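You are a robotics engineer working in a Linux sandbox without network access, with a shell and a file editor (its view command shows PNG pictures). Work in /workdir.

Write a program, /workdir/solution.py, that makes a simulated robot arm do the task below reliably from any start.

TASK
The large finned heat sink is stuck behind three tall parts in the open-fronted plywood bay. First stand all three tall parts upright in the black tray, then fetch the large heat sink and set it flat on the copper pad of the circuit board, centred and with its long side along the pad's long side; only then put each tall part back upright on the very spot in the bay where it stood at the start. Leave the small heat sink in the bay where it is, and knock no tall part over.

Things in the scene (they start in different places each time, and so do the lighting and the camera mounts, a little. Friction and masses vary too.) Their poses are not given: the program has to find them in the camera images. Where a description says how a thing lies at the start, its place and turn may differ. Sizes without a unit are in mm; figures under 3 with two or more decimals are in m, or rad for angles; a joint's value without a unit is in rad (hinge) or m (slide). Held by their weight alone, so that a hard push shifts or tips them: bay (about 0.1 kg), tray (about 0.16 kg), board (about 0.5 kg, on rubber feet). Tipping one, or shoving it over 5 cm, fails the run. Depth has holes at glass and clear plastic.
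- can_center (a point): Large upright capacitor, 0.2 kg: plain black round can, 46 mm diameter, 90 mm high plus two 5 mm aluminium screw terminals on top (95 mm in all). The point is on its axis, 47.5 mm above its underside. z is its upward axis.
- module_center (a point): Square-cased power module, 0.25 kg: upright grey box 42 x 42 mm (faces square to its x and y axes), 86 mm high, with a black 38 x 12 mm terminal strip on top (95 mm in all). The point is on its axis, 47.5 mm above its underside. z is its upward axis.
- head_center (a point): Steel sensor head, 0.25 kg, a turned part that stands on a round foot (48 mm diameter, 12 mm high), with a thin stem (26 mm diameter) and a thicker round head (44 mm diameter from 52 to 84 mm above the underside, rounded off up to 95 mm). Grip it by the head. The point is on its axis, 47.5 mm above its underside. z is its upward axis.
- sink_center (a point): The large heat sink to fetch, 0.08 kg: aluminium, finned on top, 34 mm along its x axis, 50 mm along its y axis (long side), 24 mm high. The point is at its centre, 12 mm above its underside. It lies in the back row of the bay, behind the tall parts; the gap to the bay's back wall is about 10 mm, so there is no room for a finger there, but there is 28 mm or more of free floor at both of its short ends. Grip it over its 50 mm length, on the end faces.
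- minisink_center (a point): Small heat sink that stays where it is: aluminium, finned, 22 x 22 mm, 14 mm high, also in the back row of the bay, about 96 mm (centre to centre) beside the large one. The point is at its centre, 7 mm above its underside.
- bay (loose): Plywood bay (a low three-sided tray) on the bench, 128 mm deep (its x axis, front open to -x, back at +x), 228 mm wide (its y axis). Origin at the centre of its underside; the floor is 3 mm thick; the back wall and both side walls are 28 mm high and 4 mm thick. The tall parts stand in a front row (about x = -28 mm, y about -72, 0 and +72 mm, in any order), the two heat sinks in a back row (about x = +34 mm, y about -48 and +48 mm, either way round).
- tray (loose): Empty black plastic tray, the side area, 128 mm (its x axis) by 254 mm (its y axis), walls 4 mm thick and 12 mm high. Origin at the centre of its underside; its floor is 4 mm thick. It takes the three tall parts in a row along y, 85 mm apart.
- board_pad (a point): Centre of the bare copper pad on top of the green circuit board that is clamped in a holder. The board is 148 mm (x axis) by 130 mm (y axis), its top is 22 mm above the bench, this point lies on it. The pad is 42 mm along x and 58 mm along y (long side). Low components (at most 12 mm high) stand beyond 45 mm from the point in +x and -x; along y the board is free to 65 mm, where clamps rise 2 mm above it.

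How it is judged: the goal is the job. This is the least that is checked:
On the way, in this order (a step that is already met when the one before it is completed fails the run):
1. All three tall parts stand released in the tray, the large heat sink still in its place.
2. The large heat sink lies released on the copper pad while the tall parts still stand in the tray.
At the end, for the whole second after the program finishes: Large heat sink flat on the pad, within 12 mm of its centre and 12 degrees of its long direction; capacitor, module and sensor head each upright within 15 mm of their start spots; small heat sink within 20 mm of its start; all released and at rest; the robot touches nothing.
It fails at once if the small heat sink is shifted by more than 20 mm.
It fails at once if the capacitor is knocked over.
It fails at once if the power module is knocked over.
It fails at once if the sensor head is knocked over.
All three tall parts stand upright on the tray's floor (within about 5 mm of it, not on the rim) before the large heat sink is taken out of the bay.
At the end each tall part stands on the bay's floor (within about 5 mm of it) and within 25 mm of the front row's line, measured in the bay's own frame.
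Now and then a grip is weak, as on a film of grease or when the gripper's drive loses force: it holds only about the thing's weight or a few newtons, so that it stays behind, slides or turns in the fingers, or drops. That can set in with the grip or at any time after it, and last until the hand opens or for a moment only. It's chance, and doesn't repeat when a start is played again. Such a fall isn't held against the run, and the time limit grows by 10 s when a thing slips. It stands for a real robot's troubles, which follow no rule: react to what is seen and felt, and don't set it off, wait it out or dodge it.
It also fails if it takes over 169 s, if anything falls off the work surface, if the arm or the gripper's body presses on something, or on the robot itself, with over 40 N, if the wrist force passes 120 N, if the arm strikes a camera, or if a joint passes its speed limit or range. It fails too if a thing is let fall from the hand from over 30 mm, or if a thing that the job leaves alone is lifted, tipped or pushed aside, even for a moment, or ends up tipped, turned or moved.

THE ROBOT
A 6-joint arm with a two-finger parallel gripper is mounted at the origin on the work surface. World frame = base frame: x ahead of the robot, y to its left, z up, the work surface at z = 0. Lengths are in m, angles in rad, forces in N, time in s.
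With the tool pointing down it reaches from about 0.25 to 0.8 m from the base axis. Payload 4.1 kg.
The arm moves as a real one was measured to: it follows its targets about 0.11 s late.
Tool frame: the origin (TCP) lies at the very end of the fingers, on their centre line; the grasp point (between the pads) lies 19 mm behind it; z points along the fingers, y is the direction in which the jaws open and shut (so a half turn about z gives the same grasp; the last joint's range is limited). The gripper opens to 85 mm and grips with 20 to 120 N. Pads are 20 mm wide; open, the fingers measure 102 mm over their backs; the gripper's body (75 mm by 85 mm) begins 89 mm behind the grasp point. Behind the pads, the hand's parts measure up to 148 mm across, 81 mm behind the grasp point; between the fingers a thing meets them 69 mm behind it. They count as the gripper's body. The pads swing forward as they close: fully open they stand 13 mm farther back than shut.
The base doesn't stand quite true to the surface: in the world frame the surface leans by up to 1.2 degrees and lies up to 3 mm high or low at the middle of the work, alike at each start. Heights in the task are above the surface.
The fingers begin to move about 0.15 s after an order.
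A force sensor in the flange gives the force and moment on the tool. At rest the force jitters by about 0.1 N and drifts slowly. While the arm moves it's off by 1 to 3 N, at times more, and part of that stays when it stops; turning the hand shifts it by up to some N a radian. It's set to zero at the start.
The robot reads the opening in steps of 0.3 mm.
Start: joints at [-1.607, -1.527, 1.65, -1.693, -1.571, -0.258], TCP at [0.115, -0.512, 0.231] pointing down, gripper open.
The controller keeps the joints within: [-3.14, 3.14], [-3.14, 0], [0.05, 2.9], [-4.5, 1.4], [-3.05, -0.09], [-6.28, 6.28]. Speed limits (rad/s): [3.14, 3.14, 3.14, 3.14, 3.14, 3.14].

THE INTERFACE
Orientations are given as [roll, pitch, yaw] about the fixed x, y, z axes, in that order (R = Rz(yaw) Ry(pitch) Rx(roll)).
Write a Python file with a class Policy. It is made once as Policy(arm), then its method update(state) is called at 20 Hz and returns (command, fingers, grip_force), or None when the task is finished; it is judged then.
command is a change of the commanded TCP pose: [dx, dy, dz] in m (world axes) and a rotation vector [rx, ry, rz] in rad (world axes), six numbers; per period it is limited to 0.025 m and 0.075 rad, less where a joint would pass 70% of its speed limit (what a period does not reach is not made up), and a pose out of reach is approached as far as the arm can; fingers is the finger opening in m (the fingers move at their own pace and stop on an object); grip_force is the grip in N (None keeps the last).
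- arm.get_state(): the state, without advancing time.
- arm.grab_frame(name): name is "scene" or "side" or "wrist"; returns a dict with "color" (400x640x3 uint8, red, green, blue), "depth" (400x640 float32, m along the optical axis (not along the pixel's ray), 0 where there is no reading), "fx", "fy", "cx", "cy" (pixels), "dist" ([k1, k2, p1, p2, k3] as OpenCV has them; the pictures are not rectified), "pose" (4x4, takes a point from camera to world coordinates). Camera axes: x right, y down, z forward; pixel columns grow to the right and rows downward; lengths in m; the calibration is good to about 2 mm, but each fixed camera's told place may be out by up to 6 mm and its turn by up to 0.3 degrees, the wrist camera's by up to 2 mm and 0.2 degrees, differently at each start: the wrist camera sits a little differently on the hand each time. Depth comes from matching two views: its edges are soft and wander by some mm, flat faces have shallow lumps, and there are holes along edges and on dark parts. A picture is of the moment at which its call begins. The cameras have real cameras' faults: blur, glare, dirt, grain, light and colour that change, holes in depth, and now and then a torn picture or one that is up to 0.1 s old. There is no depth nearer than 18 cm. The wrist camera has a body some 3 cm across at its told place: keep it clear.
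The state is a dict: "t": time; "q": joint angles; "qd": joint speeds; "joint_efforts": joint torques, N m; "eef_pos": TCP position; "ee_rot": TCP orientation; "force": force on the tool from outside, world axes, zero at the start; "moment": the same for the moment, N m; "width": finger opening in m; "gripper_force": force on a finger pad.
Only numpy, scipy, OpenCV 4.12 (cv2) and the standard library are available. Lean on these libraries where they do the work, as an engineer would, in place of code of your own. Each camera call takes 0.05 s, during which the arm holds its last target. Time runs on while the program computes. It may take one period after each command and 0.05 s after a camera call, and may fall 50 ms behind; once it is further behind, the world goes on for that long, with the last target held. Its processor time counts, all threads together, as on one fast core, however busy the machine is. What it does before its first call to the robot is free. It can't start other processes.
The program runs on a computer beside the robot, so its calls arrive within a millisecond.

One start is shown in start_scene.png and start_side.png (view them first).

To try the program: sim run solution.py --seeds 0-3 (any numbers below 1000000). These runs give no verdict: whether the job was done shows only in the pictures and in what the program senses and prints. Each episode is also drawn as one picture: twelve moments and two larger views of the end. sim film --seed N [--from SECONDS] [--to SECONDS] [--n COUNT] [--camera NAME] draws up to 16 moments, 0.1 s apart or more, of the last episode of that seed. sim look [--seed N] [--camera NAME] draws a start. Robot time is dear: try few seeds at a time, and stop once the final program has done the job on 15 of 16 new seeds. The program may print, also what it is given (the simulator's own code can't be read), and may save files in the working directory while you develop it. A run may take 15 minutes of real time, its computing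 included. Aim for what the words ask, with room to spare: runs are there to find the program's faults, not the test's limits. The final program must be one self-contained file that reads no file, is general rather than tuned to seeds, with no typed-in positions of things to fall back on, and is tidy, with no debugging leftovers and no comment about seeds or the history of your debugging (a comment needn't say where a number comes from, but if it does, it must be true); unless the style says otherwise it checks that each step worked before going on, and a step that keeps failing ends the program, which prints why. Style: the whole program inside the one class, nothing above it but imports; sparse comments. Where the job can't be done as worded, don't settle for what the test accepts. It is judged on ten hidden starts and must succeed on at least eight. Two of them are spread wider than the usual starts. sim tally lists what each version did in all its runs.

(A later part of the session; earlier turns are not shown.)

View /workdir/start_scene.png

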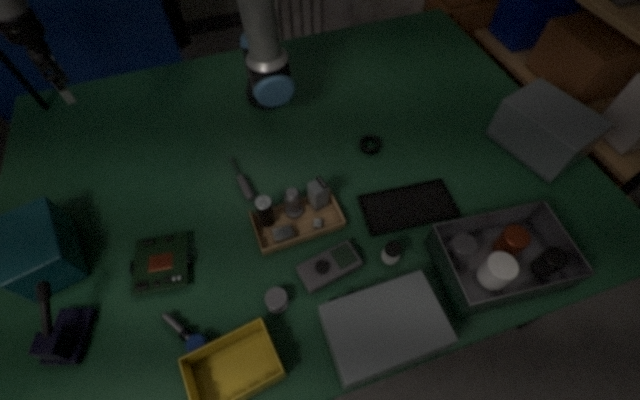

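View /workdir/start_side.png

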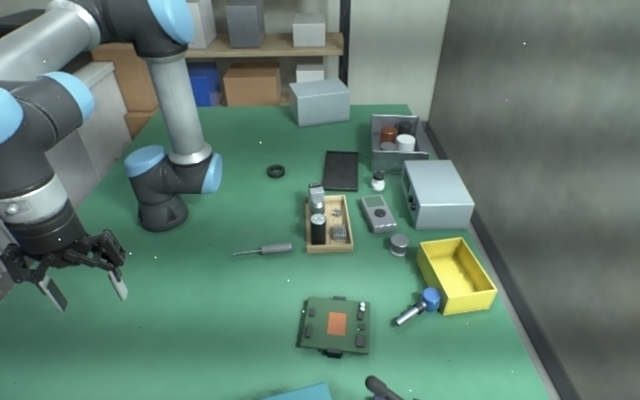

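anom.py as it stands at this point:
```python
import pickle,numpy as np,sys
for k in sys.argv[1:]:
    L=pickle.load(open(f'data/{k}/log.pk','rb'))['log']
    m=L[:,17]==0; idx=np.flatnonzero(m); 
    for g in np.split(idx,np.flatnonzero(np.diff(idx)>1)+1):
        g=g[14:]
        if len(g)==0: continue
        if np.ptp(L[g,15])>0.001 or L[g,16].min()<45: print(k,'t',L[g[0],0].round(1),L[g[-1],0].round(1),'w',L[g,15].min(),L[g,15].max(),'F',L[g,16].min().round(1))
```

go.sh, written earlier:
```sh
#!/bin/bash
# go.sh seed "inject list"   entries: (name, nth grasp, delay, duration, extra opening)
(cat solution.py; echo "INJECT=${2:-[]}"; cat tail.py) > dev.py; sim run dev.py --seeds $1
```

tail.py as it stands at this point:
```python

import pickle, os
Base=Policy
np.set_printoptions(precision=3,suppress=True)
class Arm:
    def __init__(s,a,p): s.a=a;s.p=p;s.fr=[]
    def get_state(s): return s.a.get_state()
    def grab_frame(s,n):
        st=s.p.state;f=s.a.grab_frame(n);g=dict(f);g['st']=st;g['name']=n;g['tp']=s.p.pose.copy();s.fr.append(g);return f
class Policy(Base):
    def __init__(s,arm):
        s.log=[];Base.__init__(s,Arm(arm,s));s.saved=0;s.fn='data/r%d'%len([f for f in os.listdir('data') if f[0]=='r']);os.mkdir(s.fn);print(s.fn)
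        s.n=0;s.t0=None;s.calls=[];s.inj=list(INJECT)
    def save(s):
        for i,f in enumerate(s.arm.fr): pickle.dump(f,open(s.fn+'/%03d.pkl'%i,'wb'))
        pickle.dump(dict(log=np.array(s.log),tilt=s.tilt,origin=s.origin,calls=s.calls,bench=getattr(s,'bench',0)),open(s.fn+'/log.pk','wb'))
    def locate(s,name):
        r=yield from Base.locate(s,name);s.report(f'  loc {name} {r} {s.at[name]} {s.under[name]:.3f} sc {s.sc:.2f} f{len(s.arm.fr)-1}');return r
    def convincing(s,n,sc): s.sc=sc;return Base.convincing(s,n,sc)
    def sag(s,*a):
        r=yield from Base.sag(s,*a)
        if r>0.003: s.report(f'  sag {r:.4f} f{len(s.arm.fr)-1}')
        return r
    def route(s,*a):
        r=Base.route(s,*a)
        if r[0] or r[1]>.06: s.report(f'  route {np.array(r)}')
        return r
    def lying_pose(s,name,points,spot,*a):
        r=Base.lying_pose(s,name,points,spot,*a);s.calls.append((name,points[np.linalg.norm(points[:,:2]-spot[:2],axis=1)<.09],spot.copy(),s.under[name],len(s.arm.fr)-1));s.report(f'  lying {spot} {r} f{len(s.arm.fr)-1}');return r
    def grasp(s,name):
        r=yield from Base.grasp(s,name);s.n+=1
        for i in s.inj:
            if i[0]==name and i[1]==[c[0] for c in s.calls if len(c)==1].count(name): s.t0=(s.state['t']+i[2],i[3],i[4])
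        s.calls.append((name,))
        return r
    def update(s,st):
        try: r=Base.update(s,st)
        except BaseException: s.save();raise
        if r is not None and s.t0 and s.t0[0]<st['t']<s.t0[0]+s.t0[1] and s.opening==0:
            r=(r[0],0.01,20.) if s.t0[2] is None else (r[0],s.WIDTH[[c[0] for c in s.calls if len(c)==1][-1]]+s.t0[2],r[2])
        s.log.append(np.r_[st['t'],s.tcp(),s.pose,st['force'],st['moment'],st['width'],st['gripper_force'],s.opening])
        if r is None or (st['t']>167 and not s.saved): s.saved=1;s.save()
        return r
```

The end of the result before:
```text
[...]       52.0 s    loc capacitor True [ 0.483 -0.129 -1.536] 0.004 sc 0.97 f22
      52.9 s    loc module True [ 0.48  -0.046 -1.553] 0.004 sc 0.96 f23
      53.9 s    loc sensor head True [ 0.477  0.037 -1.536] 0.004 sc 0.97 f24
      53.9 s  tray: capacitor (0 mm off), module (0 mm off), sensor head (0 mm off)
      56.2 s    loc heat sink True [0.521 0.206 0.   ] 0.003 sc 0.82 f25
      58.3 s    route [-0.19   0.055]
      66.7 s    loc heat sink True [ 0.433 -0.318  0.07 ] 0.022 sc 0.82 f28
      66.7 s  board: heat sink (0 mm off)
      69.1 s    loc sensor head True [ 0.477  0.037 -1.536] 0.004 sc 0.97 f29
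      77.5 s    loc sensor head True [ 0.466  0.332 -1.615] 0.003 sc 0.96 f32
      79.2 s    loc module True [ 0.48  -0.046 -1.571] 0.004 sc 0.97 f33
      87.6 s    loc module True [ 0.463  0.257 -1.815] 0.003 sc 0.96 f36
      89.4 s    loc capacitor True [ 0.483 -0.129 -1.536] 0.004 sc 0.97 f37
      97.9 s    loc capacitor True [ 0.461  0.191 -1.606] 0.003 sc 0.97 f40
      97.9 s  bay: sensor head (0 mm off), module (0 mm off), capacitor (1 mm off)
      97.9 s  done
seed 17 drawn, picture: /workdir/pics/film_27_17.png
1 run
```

```bash
cd /workdir; ./go.sh 18 '[("capacitor",1,1.7,0.3,0.003),("sensor head",0,1.6,0.3,0.003)]' | grep -v "True"; sed -n 1,330p solution.py
```

```text
seed 18: stopped at 169.01 s: out of time (169.01 s, 1.96 s of it while the program computed)
  peaks (forces smoothed over 0.04 s; joint_speed as a share of its limit): {'wrist_N': 15.46, 'joint_speed': 0.69}
  printed:
    data/r18
      41.7 s    sag 0.0156 f17
      41.7 s  the sensor head slipped on the way
      44.5 s    lying [0.52  0.166 1.484] [0.52  0.166 1.484] f19
      44.5 s    loc sensor head False [0.52  0.166 1.484] 0.004 sc 0.00 f19
      44.5 s  taking the fallen sensor head to open bench
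      54.1 s    lying [0.35  0.233 2.129] [0.35  0.233 2.129] f22
      54.1 s    loc sensor head False [0.35  0.233 2.129] 0.000 sc 0.00 f22
      54.1 s  standing the sensor head up
      58.0 s    lying [0.35  0.233 2.129] [0.35  0.233 2.129] f24
      85.4 s  tray: module (0 mm off), capacitor (0 mm off), sensor head (0 mm off)
      89.7 s    route [0.14  0.086]
      99.3 s  board: heat sink (1 mm off)
     116.2 s    sag 0.0452 f42
     116.2 s  the capacitor slipped on the way
     119.0 s    lying [0.53  0.349 1.406] [0.53  0.349 4.547] f44
     119.0 s    loc capacitor False [0.53  0.349 4.547] 0.002 sc 0.00 f44
     119.0 s  taking the fallen capacitor to open bench
     128.6 s    lying [0.347 0.278 2.285] [0.347 0.278 5.426] f47
     128.6 s    loc capacitor False [0.347 0.278 5.426] 0.000 sc 0.00 f47
     128.6 s  standing the capacitor up
     132.6 s    lying [0.347 0.278 5.426] [0.347 0.278 5.426] f49
seed 18 drawn, picture: /workdir/pics/film_28_18.png
1 run
import itertools

import cv2
import numpy as np
from scipy import ndimage
from scipy.spatial import cKDTree
from scipy.spatial.transform import Rotation


class Policy:
    """Parks the tall parts in the tray, sets the heat sink on the pad, then puts the parts back.

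    Everything is found with the wrist camera and planned in the bench's frame. A spot is
    [x, y, yaw]; a hand pose is [x, y, z, yaw, pitch]. Steps are generators that yield commands.
    """

    DT = 0.05
    GRIP = 50.0
    CELL = 0.003
    MAP = np.array([0.5, 0.0]), (0.39, 0.66)
    HOVER = 0.15
    SINK = "heat sink"
    TALL = ("capacitor", "module", "sensor head")
    FLOOR = {"bay": 0.003, "tray": 0.004, "board": 0.022}
    WIDTH = {"capacitor": 0.046, "module": 0.042, "sensor head": 0.044, SINK: 0.050}
    # Height models in mm, painted in order: (x, y, length, width or None for a disc, height).
    MODELS = {
        "capacitor": [(0, 0, 46, None, 90)],
        "module": [(0, 0, 42, 42, 88)],
        "sensor head": [(0, 0, 44, None, 85), (0, 0, 38, None, 91), (0, 0, 30, None, 95)],
        SINK: [(0, 0, 34, 50, 21)],
        "tray": [(0, 0, 128, 254, 10), (0, 0, 120, 246, 4)],
        "board": [(0, 0, 148, 130, 22), (0, 0, 36, 148, 22)],
        "bay": [(0, 0, 128, 228, 28), (-2, 0, 124, 220, 3), (34, -48, 34, 50, 14), (34, 48, 34, 50, 14),
                (-28, -72, 46, None, 28), (-28, 0, 46, None, 28), (-28, 72, 46, None, 28)],
    }
    # Heights above these count as equal when fitting.
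    CAP = {"bay": 0.028, "tray": 0.02, "board": 0.04, SINK: 0.03}

    def __init__(self, arm):
        self.arm = arm
        self.rays = None
        self.tilt, self.origin = Rotation.identity(), np.zeros(3)
        self.opening = 0.085
        self.station, self.at, self.under, self.placed = {}, {}, {}, {}
        self.upsets = 0
        self.steps = self.job()

    def update(self, state):
        self.state = state
        try:
            return next(self.steps, None)
        except RuntimeError as why:
            self.report(f"stopped: {why}")
            return None

    def report(self, text):
        print(f"{self.state['t']:6.1f} s  {text}")

    # ---- The job

    def job(self):
        yield from self.survey()
        pad = yield from self.find_pad()
        yield from self.find_parts()
        home = {name: self.at[name].copy() for name in self.TALL}
        bay, tray = self.station["bay"], self.station["tray"]

        # The nearest part goes to the farthest slot, so that none has to be lifted over another.
        order = sorted(self.TALL, key=lambda name: self.gap(home[name], tray))
        slots = [np.r_[self.on(tray, 0, y), tray[2] + np.pi / 2] for y in (-0.083, 0, 0.083)]
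        slots.sort(key=lambda slot: -self.gap(slot, bay))
        yield from self.arrange(dict(zip(order, slots)), "tray")
        yield from self.arrange({self.SINK: pad}, "board")
        yield from self.arrange({name: home[name] for name in reversed(order)}, "bay")
        self.report("done")

    def arrange(self, goals, station):
        """Brings each thing to its goal; after any upset, goes over all that has been placed."""
        todo = {name: (goal, self.FLOOR[station]) for name, goal in goals.items()}
        self.placed.update(todo)
        for _ in range(4):
            upsets = self.upsets
            for name, (goal, landing) in todo.items():
                yield from self.bring(name, goal, landing)
            if self.upsets == upsets:
                offsets = [f"{name} ({1000 * self.gap(self.at[name], goals[name]):.0f} mm off)" for name in goals]
                self.report(f"{station}: {', '.join(offsets)}")
                return
            todo = self.placed
        raise RuntimeError(f"things keep going astray at the {station}")

    def bring(self, name, goal, landing):
        upsets = self.upsets
        for tries_left in reversed(range(7)):
            upright = yield from self.locate(name)
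            spot = self.at[name]
            square = name != self.SINK or abs(self.nearest(spot[2], goal[2]) - goal[2]) < 0.1
            if upright and square and self.gap(spot, goal) < 0.007 and abs(self.under[name] - landing) < 0.005:
                return
            if not tries_left:
                raise RuntimeError(f"the {name} could not be put in its place")
            if upright or name == self.SINK:
                hold = 0.004 if name == self.SINK else 0.045
                yield from self.transfer(name, spot, hold, goal, landing, careful=self.upsets > upsets)
            else:
                yield from self.right(name)

    def upset(self, text):
        self.upsets += 1
        self.report(text)

    # ---- Handling

    def transfer(self, name, spot, hold, goal, landing, careful):
        """Grips at spot, with the fingertips `hold` above the underside, and sets down at goal."""
        floor = self.under[name]
        self.opening = self.WIDTH[name] + 0.02
        yield from self.move(*spot[:2], max(0.125, floor + 0.12), self.nearest(spot[2], self.pose[3]))
        if careful:
            yield from self.move(z=floor + max(hold, 0.04) + 0.01, speed=0.2)
            yield from self.feel_down(floor + hold, floor + hold)
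        else:
            yield from self.move(z=floor + hold, speed=0.22)
        if not (yield from self.grasp(name)):
            self.upset(f"no good grip on the {name}")
            yield from self.release(name)
            return

        bow, height = self.route(name, goal)
        lifted = yield from self.move(z=height + hold, speed=0.15, stop=self.slipping)
        sag = yield from self.sag(name, hold)
        if not lifted or sag > 0.008 or self.slipping():
            self.upset(f"the {name} slipped on lifting")
            landing = floor
        else:
            arrived = yield from self.carry(goal, bow, 0.27, self.slipping)
            sag = yield from self.sag(name, hold)
            if not arrived:
                self.upset(f"the {name} slipped on the way")
                landing = yield from self.seek_rest(name, hold + sag, goal, landing)
        if not self.empty():
            yield from self.feel_down(landing + hold + sag, landing + hold - 0.006)
        self.at[name], self.under[name] = self.pose[[0, 1, 3]], landing
        yield from self.release(name)

    def seek_rest(self, name, reach, goal, landing):
        """Takes a badly held thing to the nearest place to set it down; returns that place's height."""
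        if self.empty():
            return self.ground(self.pose)
        rest = self.free_spot(name, self.pose, ((0.008, 0.042), (0.05, 0.085)))
        if self.gap(rest, self.pose) < 0.006:
            return self.ground(rest)
        if self.gap(goal, self.pose) > self.gap(rest, self.pose) + 0.05:
            goal, landing = np.r_[rest, self.pose[3]], self.ground(rest)
        bow, height = self.route(name, goal)
        yield from self.move(z=max(self.pose[2], height + reach - 0.01), speed=0.1, stop=self.empty)
        arrived = yield from self.carry(goal, bow, 0.15, self.empty)
        yield from self.wait(0.2)
        return landing if arrived else self.ground(self.pose)

    def right(self, name):
        """Stands a fallen part up if there is room for that, and otherwise takes it to where there is."""
        lying, radius = self.at[name], self.WIDTH[name] / 2
        site = self.free_spot(name, lying, ((0.008, 0.085), (0.045, 0.19), (0.12, 0.3)))
        along = np.arctan2(site[1], site[0]) + np.pi / 2
        if self.gap(site, lying) < 0.03 and abs(self.nearest(lying[2], along) - along) < 0.4:
            self.report(f"standing the {name} up")
            yield from self.stand_up(name)
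            return
        self.report(f"taking the fallen {name} to open bench")
        grip = np.r_[self.on(lying, -0.018 if name == "sensor head" else 0, 0), lying[2]]
        for other in self.others(name):
            if self.within(self.at[other], grip, 0.045, 0.09):
                raise RuntimeError(f"the {name} lies too close to the {other} to be gripped")
        beside = self.bench[self.within(self.grid, grip, 0.014, radius + 0.022)].max() - self.under[name]
        hold = np.clip(beside, radius - 0.013, radius - 0.005)
        yield from self.transfer(name, grip, hold, np.r_[site, along], 0.0, careful=True)

    def stand_up(self, name):
        """Grips a lying part with the hand pitched by -45 degrees and sets it down at +45 degrees."""
        lying = self.at[name]
        yaw = self.nearest(lying[2] + np.pi / 2, 0)
        views = []
        for side in (-0.17, 0.17):
            views.append((yield from self.look_at(np.r_[self.on(lying, side, 0), yaw], 0.13)))
        lying = self.lying_pose(name, np.vstack(views), lying)
        yaw = self.nearest(lying[2], -np.pi / 4, 2 * np.pi)
        overlap = 0.0085
        tip = np.r_[self.on(lying, overlap - 0.018, 0), self.under[name] + self.WIDTH[name] / 2 - overlap]
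        self.opening = self.WIDTH[name] + 0.025
        yield from self.move(*self.on(lying, -0.07, 0), 0.13, yaw, -np.pi / 4)
        yield from self.move(*(tip + 0.05 * np.r_[-self.axis(yaw), 1]), speed=0.2)
        yield from self.settle()
        yield from self.move(*tip, speed=0.1)
        if (yield from self.grasp(name)):
            yield from self.move(z=0.08, speed=0.15, stop=self.empty)
            yield from self.move(pitch=np.pi / 4, stop=self.empty)
            yield from self.wait(0.3)
            if not self.empty():
                yield from self.feel_down(0.06, 0.045)
            self.at[name] = np.r_[tip[:2] + overlap * self.axis(yaw), self.nearest(yaw, -np.pi / 2)]
        yield from self.open_hand(name)
        back = 0.07 * np.r_[np.sin(self.pose[4]) * self.axis(yaw), np.cos(self.pose[4])]
        yield from self.move(*(self.pose[:3] + back), speed=0.15)
        yield from self.move(z=self.HOVER, pitch=0)

    def grasp(self, name):
        yield from self.wait(0.05)
        self.opening = 0.0
        yield from self.wait(0.7)
        self.held = self.state["width"]
        return abs(self.held + 0.002 - self.WIDTH[name]) < 0.005 and not self.slipping()

    def open_hand(self, name):
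        yield from self.wait(0.1)
        self.opening = self.WIDTH[name] + 0.02
        yield from self.wait(0.3)
        for _ in range(40):
            if self.state["width"] > self.opening - 0.002:
                break
            yield self.command(self.pose)

    def release(self, name):
        yield from self.open_hand(name)
        yield from self.move(z=max(self.pose[2], self.under[name] + 0.125), speed=0.3)

    def empty(self):
        closing = self.state["width"] < self.held - 0.004 and self.state["gripper_force"] < 0.5
        return closing or self.state["width"] < 0.008

    def slipping(self):
        return self.state["width"] < self.held - 0.002 or self.state["gripper_force"] < 0.7 * self.GRIP

    def carry(self, goal, bow, speed, trouble):
        calm = np.array(self.state["moment"][:2])

        def stop():
            return trouble() or np.linalg.norm(self.state["moment"][:2] - calm) > 0.6

        yaw = self.nearest(goal[2], self.pose[3])
        return (yield from self.move(*goal[:2], yaw=yaw, speed=speed, accel=1.0, bow=bow, stop=stop))

    def feel_down(self, expected, lowest):
        """Lowers until something is touched. A weak grip feels nothing, hence the lower limit."""
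        forces = []
        for _ in range(3):
            yield self.command(self.pose)
            forces.append(self.state["force"][2])
        while self.pose[2] > lowest:
            if self.state["force"][2] - np.mean(forces) > 4.5:
                yield self.command(np.r_[self.pose[:2], self.tcp()[2], self.pose[3:]])
                return
            speed = 0.035 if self.pose[2] > expected + 0.005 else 0.01
            yield self.command(self.pose - [0, 0, speed * self.DT, 0, 0])

    def sag(self, name, hold):
        """How far the thing in the hand is seen to reach below where it should."""
        yield from self.wait(0.2)
        points = self.level(self.cloud(fingers=True))
        points = points[self.within(points, self.pose[[0, 1, 3]], 0.028, 0.012)]
        points = points[points[:, 2] > self.lookup(ndimage.maximum_filter(self.obstacles(name), 5), points) + 0.004]
        if len(points) < 100:
            return 0.0
        return max(0.0, self.pose[2] - hold - np.sort(points[:, 2])[30] + 0.004)

    # ---- Planning on the height map

    def others(self, name):
        return [other for other in self.TALL if other != name]

    def lookup(self, heights, points):
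        index = np.round((points[..., :2] - self.grid[0, 0]) / self.CELL).astype(int)
        return heights[tuple(np.clip(index, 0, np.array(heights.shape) - 1).T)]

    def ground(self, spot):
        return max(0.0, float(np.median(self.bench[self.disc(spot, 0.015)])) - 0.001)

    def disc(self, spot, radius):
        return np.hypot(self.grid[..., 0] - spot[0], self.grid[..., 1] - spot[1]) < radius

    def obstacles(self, name, tall=True):
        heights = self.bench.copy()
        for other, spot in self.at.items():
            if other != name and (tall or other == self.SINK):
                heights[self.disc(spot, 0.032)] = self.under[other] + (0.024 if other == self.SINK else 0.095)
        return heights

    def free_spot(self, name, near, room):
        """The nearest spot that keeps, for each (height, distance), that far from anything higher."""
        heights = self.obstacles(name)
        heights[self.within(self.grid, self.station["bay"], 0.064, 0.114) & (heights < 0.01)] = 0.01
        reach = np.linalg.norm(self.grid, axis=2)
        free = (reach > 0.33) & (reach < 0.72) & (self.grid[..., 0] > 0.22) & (abs(self.grid[..., 1]) < 0.5)
        for height, distance in room:
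            free &= ndimage.distance_transform_edt(heights < height) * self.CELL > distance
        if not free.any():
            raise RuntimeError(f"no free room on the bench for the {name}")
        return self.grid[free][np.argmin(np.linalg.norm(self.grid[free] - near[:2], axis=1))]

    def route(self, name, goal):
        """Picks the sideways bow that allows a low carry; returns it and the underside's height."""
        heights = self.obstacles(name, tall=False)
        cells, tops = self.grid[heights > 0.028], heights[heights > 0.028]
        room = 0.075 if name in self.TALL and self.pose[2] > self.under[name] + 0.03 else 0.11
        options = []
        for bow in (0, -0.04, 0.04, -0.09, 0.09, -0.14, 0.14, -0.19, 0.19):
            path = self.arc(self.pose[:2], goal[:2], bow, np.linspace(0, 1, 80)[:, None])
            if bow and np.linalg.norm(path, axis=1).min() < 0.29:
                continue
            distance = cKDTree(path).query(cells, distance_upper_bound=0.09)[0]
            top = np.max(tops - np.select([distance < 0.042, distance < 0.09], [0, 0.05], 1), initial=0.03)
            for other in self.others(name):
                distance = np.linalg.norm(path - self.at[other][:2], axis=1)
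                if distance.min() < min(room, distance[0] - 0.002, distance[-1] - 0.002):
                    top = max(top, self.under[other] + 0.095)
            options.append((top + 0.1 * abs(bow), bow, top + 0.025))
        return min(options)[1:]

    # ---- Finding things

    def sweep(self, x):
        clouds = []
        for y in np.linspace(-0.39, 0.45, 5)[::1 if self.pose[1] < 0 else -1]:
            yield from self.move(x, y, 0.33, -np.pi / 2)
            yield from self.settle()
            clouds.append(self.cloud())
        return clouds

    def survey(self):
```

```bash
cd /workdir; python3 - <<'E'
s=open('solution.py').read()
def rep(a,b):
    global s
    assert s.count(a)==1,a
    s=s.replace(a,b)
rep("z=floor + max(hold, 0.04) + 0.01, speed=0.2","z=floor + hold + 0.04, speed=0.22")
rep("        self.opening = 0.085\n","        self.opening, self.held = 0.085, 0.0\n")
rep("        while self.pose[2] > lowest:","        while self.pose[2] > lowest and not self.empty():")
rep('''        if not self.empty():
            yield from self.feel_down(landing''','''        yield from self.feel_down(landing''')
rep('''            if not self.empty():
                yield from self.feel_down(0.06''','''            yield from self.feel_down(0.06''')
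open('solution.py','w').write(s)
E
sim run solution.py --seeds 100-103
```

```text
seed 100: ran (87.42 s, 1.97 s of it while the program computed)
  peaks (forces smoothed over 0.04 s; joint_speed as a share of its limit): {'wrist_N': 14.47, 'joint_speed': 0.59}
  printed:
      44.4 s  tray: module (0 mm off), capacitor (0 mm off), sensor head (0 mm off)
      54.8 s  board: heat sink (1 mm off)
      86.1 s  bay: sensor head (0 mm off), capacitor (0 mm off), module (0 mm off)
      86.1 s  done
seed 101: ran (110.89 s, 2.04 s of it while the program computed)
  peaks (forces smoothed over 0.04 s; joint_speed as a share of its limit): {'wrist_N': 14.54, 'joint_speed': 0.59}
  printed:
      42.6 s  tray: capacitor (0 mm off), module (0 mm off), sensor head (1 mm off)
      48.7 s  the heat sink slipped on the way
      58.4 s  the heat sink slipped on lifting
      78.9 s  board: heat sink (1 mm off)
     109.5 s  bay: sensor head (0 mm off), module (0 mm off), capacitor (0 mm off)
     109.5 s  done
seed 102: ran (102.67 s, 2.02 s of it while the program computed)
  peaks (forces smoothed over 0.04 s; joint_speed as a share of its limit): {'wrist_N': 21.37, 'joint_speed': 0.67}
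  printed:
      43.0 s  tray: sensor head (0 mm off), module (0 mm off), capacitor (0 mm off)
      50.4 s  the heat sink slipped on the way
      70.4 s  board: heat sink (1 mm off)
     101.3 s  bay: capacitor (0 mm off), module (0 mm off), sensor head (1 mm off)
     101.3 s  done
seed 103: ran (100.87 s, 2.02 s of it while the program computed)
  peaks (forces smoothed over 0.04 s; joint_speed as a share of its limit): {'wrist_N': 19.83, 'joint_speed': 0.65}
  printed:
      44.8 s  tray: module (1 mm off), sensor head (1 mm off), capacitor (1 mm off)
      49.3 s  no good grip on the heat sink
      68.3 s  board: heat sink (2 mm off)
      99.5 s  bay: capacitor (1 mm off), sensor head (1 mm off), module (0 mm off)
      99.5 s  done
seed 100 drawn, picture: /workdir/pics/film_32_100.png
seed 101 drawn, picture: /workdir/pics/film_32_101.png
seed 102 drawn, picture: /workdir/pics/film_32_102.png
seed 103 drawn, picture: /workdir/pics/film_32_103.png
4 run
```

```bash
cd /workdir; sim film --seed 101 --from 46 --to 61 --n 16 --camera wrist; sim film --seed 102 --from 46.5 --to 52.5 --n 16 --camera wrist; sim film --seed 103 --from 47.8 --to 50.8 --n 16 --camera wrist
```

```text
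picture: /workdir/pics/part_1_101.png
picture: /workdir/pics/part_2_102.png
picture: /workdir/pics/part_3_103.png
```

View /workdir/pics/part_1_101.png

View /workdir/pics/part_2_102.png

View /workdir/pics/part_3_103.png

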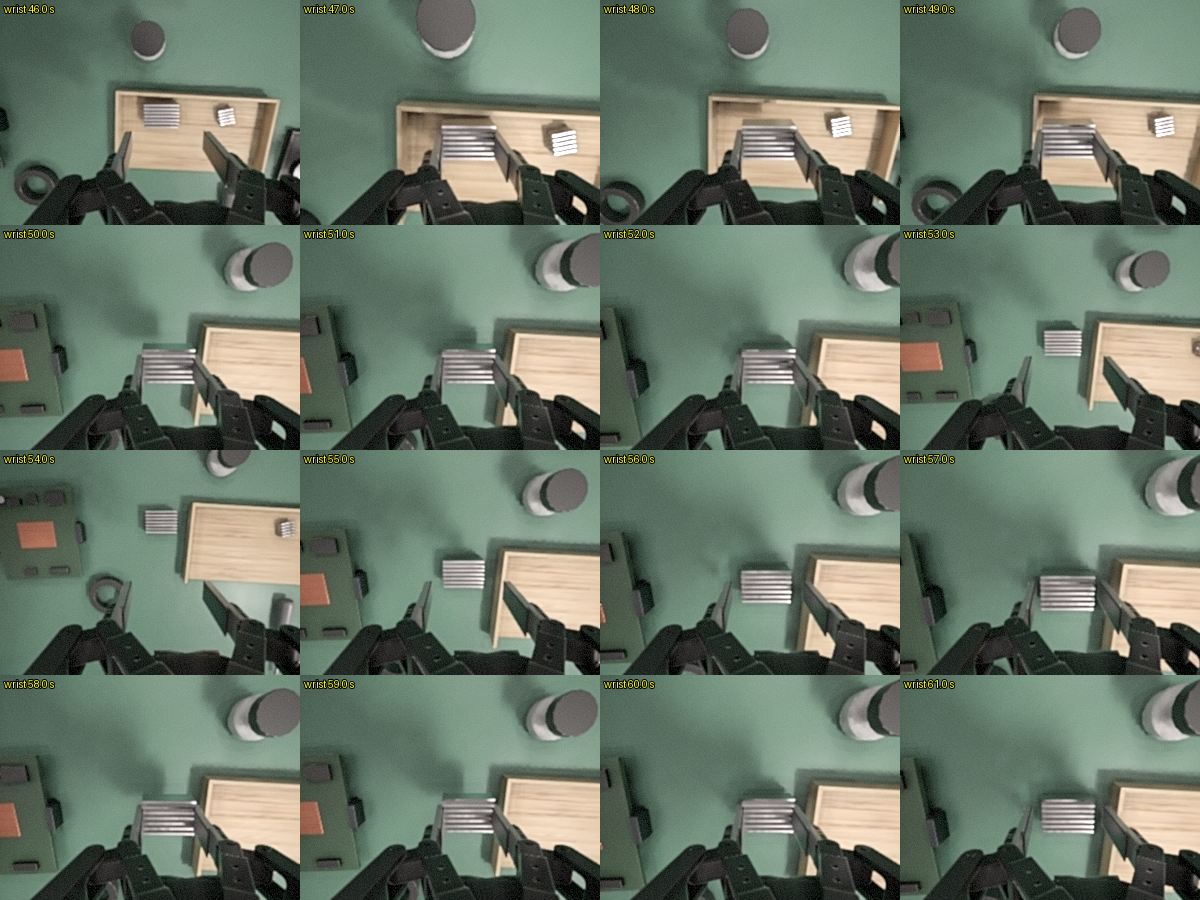

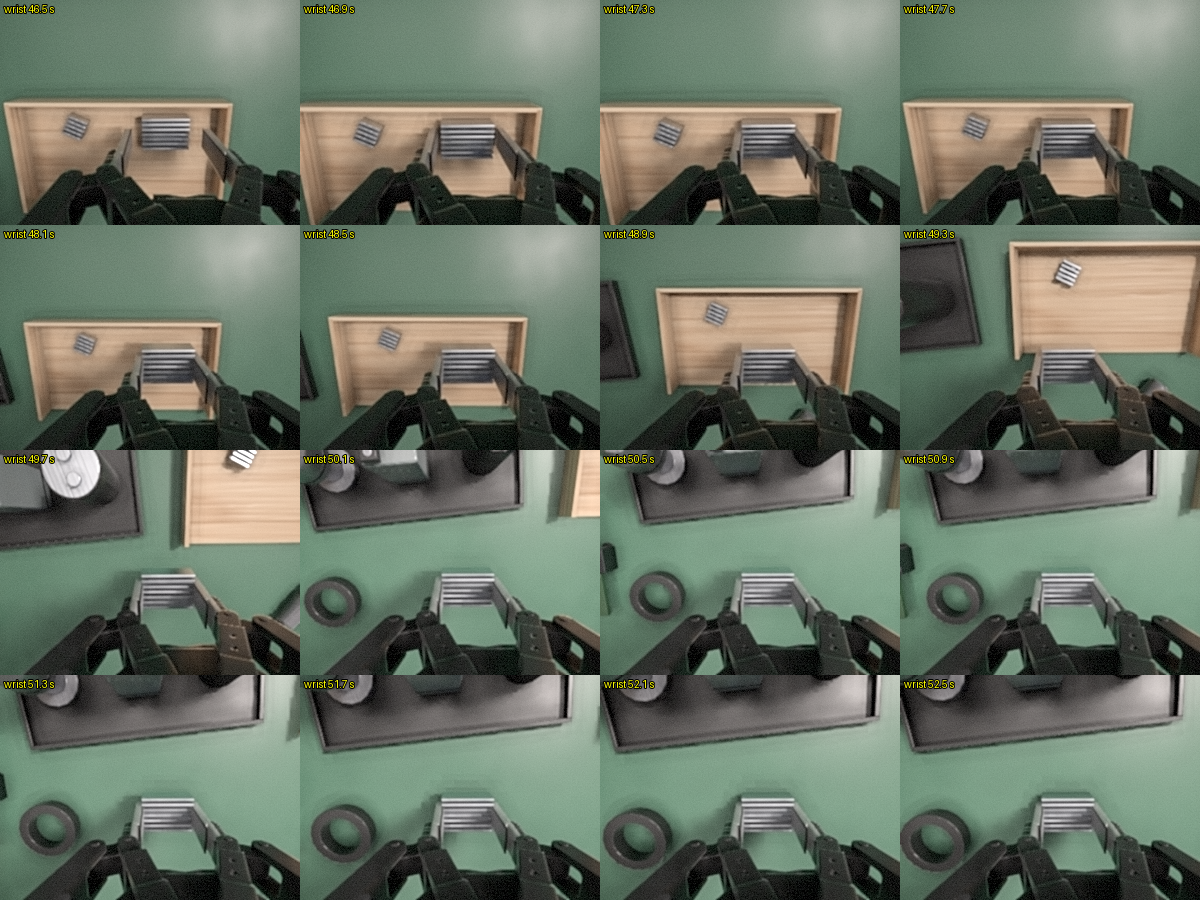

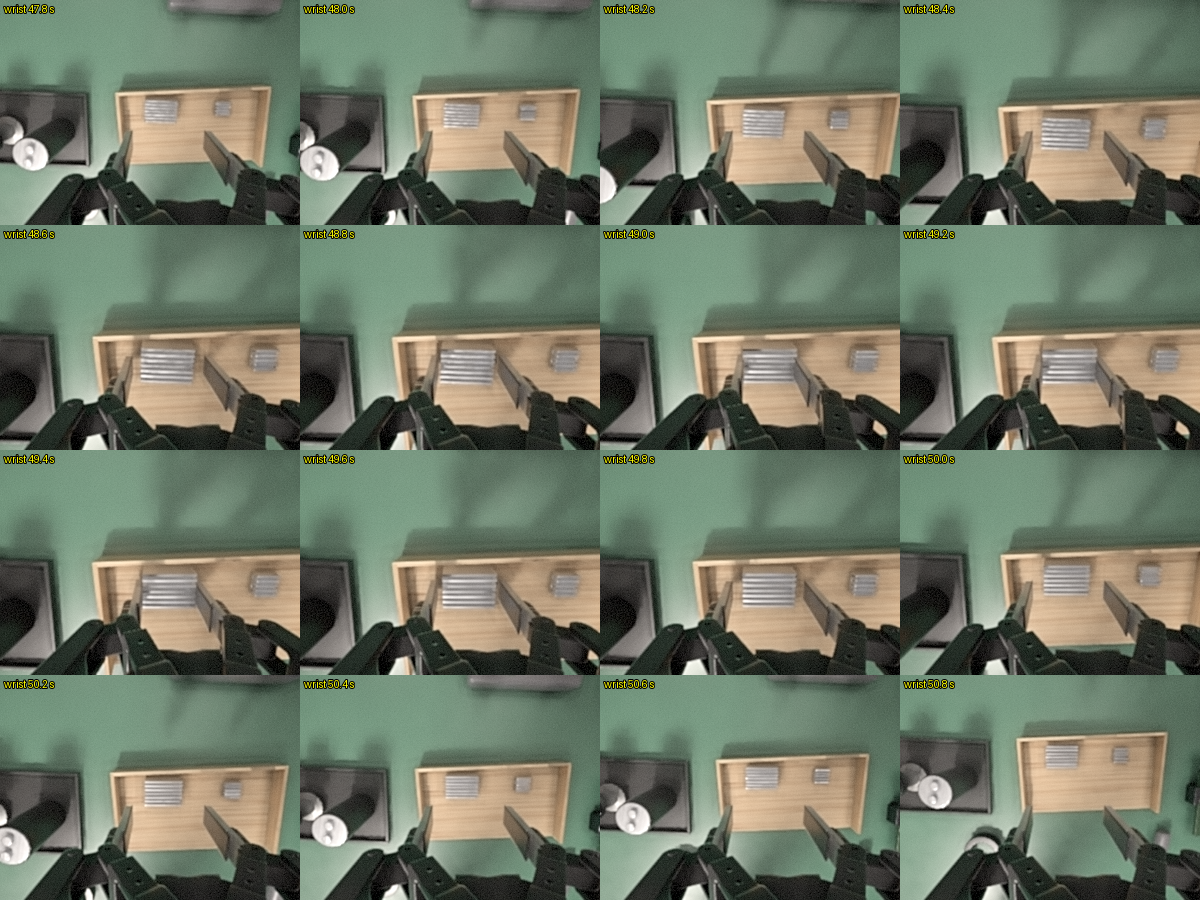

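```bash
cd /workdir; cp tail.py tail_full.py; sed -i "s/        s.log.append/        if st['t']>57: r=None\n        s.log.append/" tail.py; for s in 101 102 103; do ./go.sh $s | grep -v -E "True|drawn|1 run"; done; cp tail_full.py tail.py; python3 anom.py r11 r19 r20 r21
```

```text
seed 101: ran (58.33 s, 2.03 s of it while the program computed)
  peaks (forces smoothed over 0.04 s; joint_speed as a share of its limit): {'wrist_N': 15.34, 'joint_speed': 0.59}
  printed:
    data/r19
      42.6 s  tray: capacitor (0 mm off), module (0 mm off), sensor head (0 mm off)
      53.6 s  board: heat sink (1 mm off)
seed 102: ran (58.32 s, 2.02 s of it while the program computed)
  peaks (forces smoothed over 0.04 s; joint_speed as a share of its limit): {'wrist_N': 15.79, 'joint_speed': 0.67}
  printed:
    data/r20
      43.0 s  tray: sensor head (1 mm off), module (0 mm off), capacitor (0 mm off)
      47.4 s    route [0.09  0.055]
      55.4 s  board: heat sink (1 mm off)
seed 103: ran (58.32 s, 1.87 s of it while the program computed)
  peaks (forces smoothed over 0.04 s; joint_speed as a share of its limit): {'wrist_N': 15.72, 'joint_speed': 0.49}
  printed:
    data/r21
      44.6 s  tray: module (1 mm off), sensor head (1 mm off), capacitor (1 mm off)
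      49.1 s  no good grip on the heat sink
      54.5 s  no good grip on the heat sink
r21 t 49.1 49.2 w 0.049858 0.049858 F 2.6
r21 t 54.5 54.6 w 0.049601 0.049601 F 9.0
```

```bash
cd /workdir; python3 - <<'E'
import pickle,numpy as np
np.set_printoptions(precision=4,suppress=True,linewidth=200)
d=pickle.load(open('data/r21/log.pk','rb'));L=d['log'];print(d['origin'],d['tilt'].as_rotvec())
for a,b in ((48.3,49.6),(53.6,55)):
    for r in L[(L[:,0]>a)&(L[:,0]<b)]: print(r[[0,3,6]],r[9:12].round(1),r[12:15].round(2),r[15:])
    print()
L=pickle.load(open('data/r20/log.pk','rb'))['log']
for r in L[(L[:,0]>46.6)&(L[:,0]<47.6)]: print(r[[0,3,6]],r[9:12].round(1),r[12:15].round(2),r[15:])
E
```

```text
[0.     0.     0.0061] [-0.0021  0.0127  0.    ]
[48.3167  0.0183  0.007 ] [-0.9  2.3 -1.2] [0.1  0.01 0.01] [0.0699 0.     0.07  ]
[48.3667  0.0131  0.007 ] [-1.3  2.5 -0.6] [ 0.08  0.03 -0.  ] [0.0699 0.     0.07  ]
[48.4167  0.0097  0.007 ] [-1.   2.2 -1.8] [ 0.11  0.03 -0.02] [0.0699 0.     0.    ]
[48.4667  0.0081  0.007 ] [-0.8  2.  -2.2] [ 0.12  0.05 -0.01] [0.0699 0.     0.    ]
[48.5167  0.0073  0.007 ] [-1.2  2.6 -1.4] [0.12 0.02 0.01] [0.0699 0.     0.    ]
[48.5667  0.0071  0.007 ] [-1.2  2.7 -1.2] [0.11 0.03 0.  ] [0.0699 0.     0.    ]
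[48.6167  0.007   0.007 ] [-1.   2.5 -1. ] [ 0.1   0.02 -0.01] [0.064 0.    0.   ]
[48.6667  0.007   0.007 ] [-1.1  2.5 -1. ] [ 0.1   0.03 -0.01] [0.0565 0.     0.    ]
[48.7167  0.007   0.007 ] [-7.6  2.3 23.3] [ 0.21  1.71 -0.02] [ 0.0493 13.4793  0.    ]
[48.7667  0.0076  0.007 ] [-3.4  3.   8.9] [0.2  0.67 0.01] [ 0.047  50.8226  0.    ]
[48.8167  0.0076  0.007 ] [-3.6  2.7 10.1] [0.3  0.71 0.01] [ 0.047  50.9166  0.    ]
[48.8667  0.0076  0.007 ] [-3.5  3.  10. ] [ 0.28  0.69 -0.  ] [ 0.047  50.9131  0.    ]
[48.9167  0.0075  0.007 ] [-1.5  2.8  6.2] [ 0.15  0.06 -0.02] [ 0.047  51.3629  0.    ]
[48.9667  0.0074  0.007 ] [-1.9  1.9 -1.5] [ 0.09  0.06 -0.03] [ 0.0493 15.3855  0.    ]
[49.0167  0.0071  0.007 ] [-2.   1.9 -1.3] [ 0.09  0.07 -0.03] [0.0499 4.3048 0.    ]
[49.0667  0.007   0.007 ] [-1.7  2.4 -0.4] [ 0.13  0.07 -0.01] [0.0499 2.6016 0.    ]
[49.1167  0.007   0.007 ] [-1.8  2.6 -0.3] [ 0.13  0.07 -0.02] [0.0499 2.6025 0.    ]
[49.1667  0.007   0.007 ] [-1.8  2.3 -0.5] [ 0.12  0.08 -0.03] [0.0499 2.603  0.    ]
[49.2167  0.007   0.007 ] [-1.9  2.7 -0.4] [ 0.14  0.08 -0.03] [0.0499 2.7554 0.07  ]
[49.2667  0.007   0.007 ] [-1.8  2.3 -0.5] [ 0.14  0.09 -0.02] [0.0499 3.1841 0.07  ]
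[49.3167  0.007   0.007 ] [-2.   2.3 -0.1] [ 0.12  0.06 -0.04] [0.0499 3.2575 0.07  ]
[49.3667  0.007   0.007 ] [-1.9  2.2 -0.2] [ 0.13  0.07 -0.02] [0.0499 3.2724 0.07  ]
[49.4167  0.007   0.007 ] [-1.9  2.3 -0.6] [ 0.11  0.05 -0.02] [0.0558 0.     0.07  ]
[49.4667  0.007   0.007 ] [-2.   2.3 -0.6] [ 0.1   0.04 -0.01] [0.0632 0.     0.07  ]
[49.5167  0.007   0.0088] [-1.8  2.5 -0.5] [ 0.09  0.06 -0.02] [0.0694 0.     0.07  ]
[49.5667  0.007   0.0137] [-1.5  2.  -1.1] [ 0.09  0.04 -0.03] [0.0699 0.     0.07  ]

[53.6167  0.0095  0.008 ] [-1.   2.4 -0.9] [0.11 0.   0.02] [0.0699 0.     0.07  ]
[53.6667  0.009   0.0075] [-0.8  2.5 -0.7] [0.12 0.02 0.03] [0.0699 0.     0.07  ]
[53.7167  0.0085  0.007 ] [-0.7  2.9 -0.6] [0.11 0.02 0.01] [0.0699 0.     0.07  ]
[53.7667  0.008   0.007 ] [-1.4  2.8 -0.3] [ 0.1   0.03 -0.01] [0.0699 0.     0.07  ]
[53.8167  0.0076  0.007 ] [-1.3  2.8 -0.4] [ 0.13  0.03 -0.  ] [0.0699 0.     0.    ]
[53.8667  0.0072  0.007 ] [-0.6  2.9 -0.6] [0.13 0.02 0.03] [0.0699 0.     0.    ]
[53.9167  0.0071  0.007 ] [-0.7  2.8 -0.7] [ 0.14 -0.    0.03] [0.0699 0.     0.    ]
[53.9667  0.007   0.007 ] [-0.7  3.2 -0.6] [0.12 0.02 0.02] [0.0699 0.     0.    ]
[54.0167  0.007   0.007 ] [-0.7  2.9 -0.7] [0.12 0.   0.03] [0.064 0.    0.   ]
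[54.0667  0.007   0.007 ] [-0.6  2.9 -0.6] [0.12 0.01 0.02] [0.0565 0.     0.    ]
[54.1167  0.007   0.007 ] [-5.3  2.  20.9] [-0.02  1.39  0.11] [ 0.0491 13.3205  0.    ]
[54.1667  0.0076  0.007 ] [-2.9  2.7  8.3] [0.19 0.64 0.01] [ 0.047  50.8705  0.    ]
[54.2167  0.0076  0.007 ] [-3.   2.6  9.6] [0.22 0.64 0.03] [ 0.047  50.9623  0.    ]
[54.2667  0.0076  0.007 ] [-2.8  2.7  9.4] [0.25 0.67 0.02] [ 0.047  50.9585  0.    ]
[54.3167  0.0075  0.007 ] [-1.   2.9  5.5] [0.13 0.08 0.04] [ 0.047  51.5427  0.    ]
[54.3667  0.0074  0.007 ] [-1.8  2.2 -1.5] [ 0.11  0.07 -0.02] [ 0.0493 15.2304  0.    ]
[54.4167  0.0071  0.007 ] [-2.   1.6 -0.2] [ 0.05  0.04 -0.01] [0.0496 9.0204 0.    ]
[54.4667  0.0071  0.007 ] [-2.2  1.9  0.3] [ 0.08  0.1  -0.03] [0.0496 9.0555 0.    ]
[54.5167  0.007   0.007 ] [-1.8  2.1  0.5] [ 0.09  0.09 -0.03] [0.0496 9.0613 0.    ]
[54.5667  0.007   0.007 ] [-1.8  1.8  0.5] [ 0.08  0.1  -0.03] [0.0496 9.0401 0.    ]
[54.6167  0.007   0.007 ] [-1.9  1.9  0.3] [ 0.09  0.08 -0.02] [0.0496 8.2665 0.07  ]
[54.6667  0.007   0.007 ] [-1.8  2.2  0.3] [ 0.08  0.05 -0.02] [0.0496 8.1232 0.07  ]
[54.7167  0.007   0.007 ] [-2.1  2.1  0.5] [ 0.07  0.05 -0.03] [0.0496 8.0979 0.07  ]
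[54.7667  0.007   0.007 ] [-2.   2.   0.5] [ 0.1   0.07 -0.02] [0.0496 8.0943 0.07  ]
[54.8167  0.007   0.007 ] [-2.   2.  -0.4] [ 0.09  0.05 -0.02] [0.0555 0.     0.07  ]
[54.8667  0.007   0.007 ] [-2.   2.2 -0. ] [ 0.08  0.04 -0.01] [0.063 0.    0.07 ]
[54.9167  0.007   0.0088] [-1.7  1.9  0.1] [ 0.08  0.07 -0.01] [0.0694 0.     0.07  ]
[54.9667  0.007   0.0137] [-1.6  2.1 -0.7] [ 0.07  0.05 -0.02] [0.0699 0.     0.07  ]

[46.6167  0.0131  0.007 ] [ 0.2  0.1 -0.4] [-0.02 -0.01  0.01] [0.0699 0.     0.07  ]
[46.6667  0.0097  0.007 ] [ 0.  -0.6 -0.5] [-0.   -0.02 -0.01] [0.0699 0.     0.    ]
[46.7167  0.008   0.007 ] [ 0.4 -0.3 -0.6] [-0.01 -0.02 -0.01] [0.0699 0.     0.    ]
[46.7667  0.0073  0.007 ] [ 0.6 -0.3  0.5] [-0.   -0.02  0.01] [0.0699 0.     0.    ]
[46.8167  0.0071  0.007 ] [ 0.1 -0.7  0.8] [ 0.01 -0.03 -0.01] [0.0699 0.     0.    ]
[46.8667  0.007   0.007 ] [ 0.5 -0.6  0.5] [-0.01 -0.04  0.01] [0.064 0.    0.   ]
[46.9167  0.007   0.007 ] [ 0.4 -0.4  0.3] [-0.02 -0.02  0.01] [0.0565 0.     0.    ]
[46.9667  0.007   0.007 ] [-4.1 -1.1 21.3] [ 0.11  1.1  -0.02] [ 0.0491 13.0964  0.    ]
[47.0167  0.0076  0.007 ] [-0.7  0.6  7.3] [0.28 0.18 0.  ] [ 0.047  51.3875  0.    ]
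[47.0667  0.0076  0.007 ] [-0.2  0.6  8.2] [0.31 0.19 0.02] [ 0.047  51.5423  0.    ]
[47.1167  0.0076  0.007 ] [-0.3  0.4  8.5] [0.31 0.18 0.01] [ 0.047  51.5419  0.    ]
[47.1667  0.0076  0.007 ] [-0.3  0.5  8.3] [0.3  0.19 0.  ] [ 0.047  51.5409  0.    ]
[47.2167  0.0076  0.007 ] [-0.4  0.6  8.3] [0.3  0.18 0.01] [ 0.047  51.5416  0.    ]
[47.2667  0.0076  0.007 ] [-0.2  0.5  8. ] [0.3  0.17 0.01] [ 0.047  51.5411  0.    ]
[47.3167  0.0076  0.007 ] [-0.5  0.5  8. ] [0.32 0.17 0.  ] [ 0.047  51.5407  0.    ]
[47.3667  0.0076  0.0082] [-0.4  0.7  8.1] [0.31 0.19 0.01] [ 0.047  51.5409  0.    ]
[47.4167  0.0076  0.0115] [ 0.7 -0.1  5.8] [ 0.1 -0.1  0. ] [ 0.047  51.3918  0.    ]
[47.4667  0.0078  0.0165] [ 0.3 -0.6 -1.5] [ 0.  0. -0.] [ 0.047  51.4844  0.    ]
[47.5167  0.0091  0.0226] [ 0.2  0.2 -2.7] [ 0.01 -0.    0.01] [ 0.047  51.4831  0.    ]
[47.5667  0.0121  0.0295] [ 0.  -0.1 -1.9] [-0.01 -0.02  0.  ] [ 0.047  51.4846  0.    ]
```

```bash
cd /workdir; cat > stress.py <<'E'
    def arrange(s,goals,station):
        if station!='board':
            yield from Base.arrange(s,goals,station);return
        home=s.at[s.SINK].copy();k=0
        while True:
            for g,l in ((goals[s.SINK],.022),(home,.003)):
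                n=[c[0] for c in s.calls if len(c)==1].count(s.SINK)
                s.inj=[(s.SINK,n,DELAYS[k%len(DELAYS)],0.3,0.003)];k+=1
                yield from s.bring(s.SINK,g,l);s.report('ok')
E
cat > gs.sh <<'E'
#!/bin/bash
(cat solution.py; echo "INJECT=[];DELAYS=$2"; cat tail.py stress.py) > dev.py; sim run dev.py --seeds $1 | grep -v -E "loc (mod|cap|sens)"
E
chmod +x gs.sh; ./gs.sh 19 '[1.3,1.2,1.6,1.9,2.2]'; ./gs.sh 20 '[1.45,2.4,1.15,1.7,2.0]'
```

```text
seed 19: ran (164.73 s, 1.98 s of it while the program computed)
  peaks (forces smoothed over 0.04 s; joint_speed as a share of its limit): {'wrist_N': 55.55, 'joint_speed': 0.53}
  printed:
    data/r22
      43.8 s  tray: capacitor (0 mm off), sensor head (1 mm off), module (1 mm off)
      46.0 s    loc heat sink True [ 0.549 -0.369 -0.157] 0.003 sc 0.79 f19
      48.1 s    route [-0.19   0.067]
      50.0 s    sag 0.0376 f21
      50.0 s  the heat sink slipped on the way
      52.2 s    loc heat sink True [ 0.563 -0.326 -0.209] 0.003 sc 0.60 f22
      55.7 s    route [-0.19   0.086]
      56.7 s    sag 0.0062 f23
      61.5 s    sag 0.0063 f24
      65.3 s    loc heat sink True [0.413 0.338 0.   ] 0.022 sc 0.65 f25
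      73.4 s    loc heat sink True [ 0.4    0.337 -0.07 ] 0.022 sc 0.61 f28
      73.4 s  ok
      73.9 s    loc heat sink True [ 0.4    0.337 -0.052] 0.022 sc 0.61 f29
      76.0 s    route [0.19  0.067]
      77.8 s  the heat sink slipped on the way
      82.2 s    loc heat sink True [0.527 0.294 0.   ] 0.000 sc 0.69 f32
      85.8 s    route [0.14  0.086]
      96.0 s    loc heat sink True [ 0.548 -0.366 -0.157] 0.003 sc 0.65 f35
      96.0 s  ok
      96.5 s    loc heat sink True [ 0.548 -0.365 -0.157] 0.003 sc 0.65 f36
      98.6 s    route [-0.19   0.067]
     100.8 s    sag 0.0041 f38
     100.8 s  the heat sink slipped on the way
     104.5 s    loc heat sink True [ 0.607 -0.261  0.   ] 0.000 sc 0.58 f39
     107.2 s  no good grip on the heat sink
     109.9 s    loc heat sink True [ 0.607 -0.289 -0.07 ] 0.000 sc 0.71 f41
     113.5 s    route [-0.14   0.067]
     114.4 s    sag 0.0635 f42
     114.4 s  the heat sink slipped on lifting
     123.3 s    loc heat sink True [ 0.607 -0.288 -0.07 ] 0.000 sc 0.72 f43
     126.9 s    route [-0.14   0.067]
     127.8 s    sag 0.0643 f44
     127.8 s  the heat sink slipped on lifting
     136.7 s    loc heat sink True [ 0.607 -0.288 -0.07 ] 0.000 sc 0.69 f45
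     140.2 s    route [-0.14   0.067]
     141.1 s    sag 0.0626 f46
     141.1 s  the heat sink slipped on lifting
     150.0 s    loc heat sink True [ 0.607 -0.287 -0.07 ] 0.000 sc 0.70 f47
     153.6 s    route [-0.14   0.067]
     154.5 s    sag 0.0626 f48
     154.5 s  the heat sink slipped on lifting
     163.4 s    loc heat sink True [ 0.607 -0.287 -0.07 ] 0.000 sc 0.71 f49
     163.4 s  stopped: the heat sink could not be put in its place
seed 19 drawn, picture: /workdir/pics/film_36_19.png
1 run
seed 20: ran (146.83 s, 1.98 s of it while the program computed)
  peaks (forces smoothed over 0.04 s; joint_speed as a share of its limit): {'wrist_N': 68.2, 'joint_speed': 0.36}
  printed:
    data/r23
      44.9 s  tray: sensor head (0 mm off), capacitor (1 mm off), module (0 mm off)
      47.0 s    loc heat sink True [ 0.499  0.215 -0.052] 0.003 sc 0.81 f19
      49.1 s    route [0.09  0.067]
      51.2 s    sag 0.0628 f21
      51.2 s  the heat sink slipped on the way
      53.4 s    loc heat sink True [ 0.557  0.121 -0.14 ] 0.000 sc 0.84 f22
      56.9 s    route [0.09  0.067]
      64.4 s    loc heat sink True [ 0.602 -0.287 -0.175] 0.022 sc 0.81 f25
      64.4 s  ok
      64.9 s    loc heat sink True [ 0.602 -0.286 -0.157] 0.022 sc 0.80 f26
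      67.0 s    route [-0.09   0.067]
      70.0 s    sag 0.0566 f28
      70.0 s  the heat sink slipped on the way
      72.2 s    loc heat sink True [0.624 0.068 0.122] 0.000 sc 0.66 f29
      82.0 s    loc heat sink True [ 0.5    0.213 -0.262] 0.003 sc 0.75 f32
      91.1 s    loc heat sink True [ 0.499  0.214 -0.07 ] 0.003 sc 0.80 f35
      91.1 s  ok
      91.6 s    loc heat sink True [ 0.499  0.214 -0.052] 0.003 sc 0.81 f36
      93.8 s    route [0.09  0.067]
      95.5 s    sag 0.0567 f38
      95.5 s  the heat sink slipped on the way
      98.7 s    loc heat sink True [ 0.496  0.191 -0.279] 0.002 sc 0.65 f40
     101.7 s    route [0.09  0.067]
     102.5 s    sag 0.0165 f41
     102.5 s  the heat sink slipped on lifting
     106.3 s    loc heat sink True [ 0.496  0.191 -0.384] 0.002 sc 0.60 f42
     109.3 s    route [0.09  0.067]
     110.0 s    sag 0.0147 f43
     110.0 s  the heat sink slipped on lifting
     114.3 s    loc heat sink False [0.495 0.189 2.82 ] 0.011 sc 0.55 f45
     117.8 s    route [0.14  0.075]
     118.7 s    sag 0.0262 f46
     118.7 s  the heat sink slipped on lifting
     124.8 s    loc heat sink True [ 0.492  0.19  -0.227] 0.011 sc 0.70 f47
     128.3 s    route [0.14 0.07]
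     129.1 s    sag 0.0250 f48
     129.1 s  the heat sink slipped on lifting
     135.0 s    loc heat sink True [ 0.493  0.189 -0.192] 0.011 sc 0.72 f49
     138.5 s    route [0.14  0.075]
     139.3 s    sag 0.0264 f50
     139.3 s  the heat sink slipped on lifting
     145.5 s    loc heat sink True [ 0.493  0.189 -0.209] 0.011 sc 0.72 f51
     145.5 s  stopped: the heat sink could not be put in its place
seed 20 drawn, picture: /workdir/pics/film_37_20.png
1 run
```

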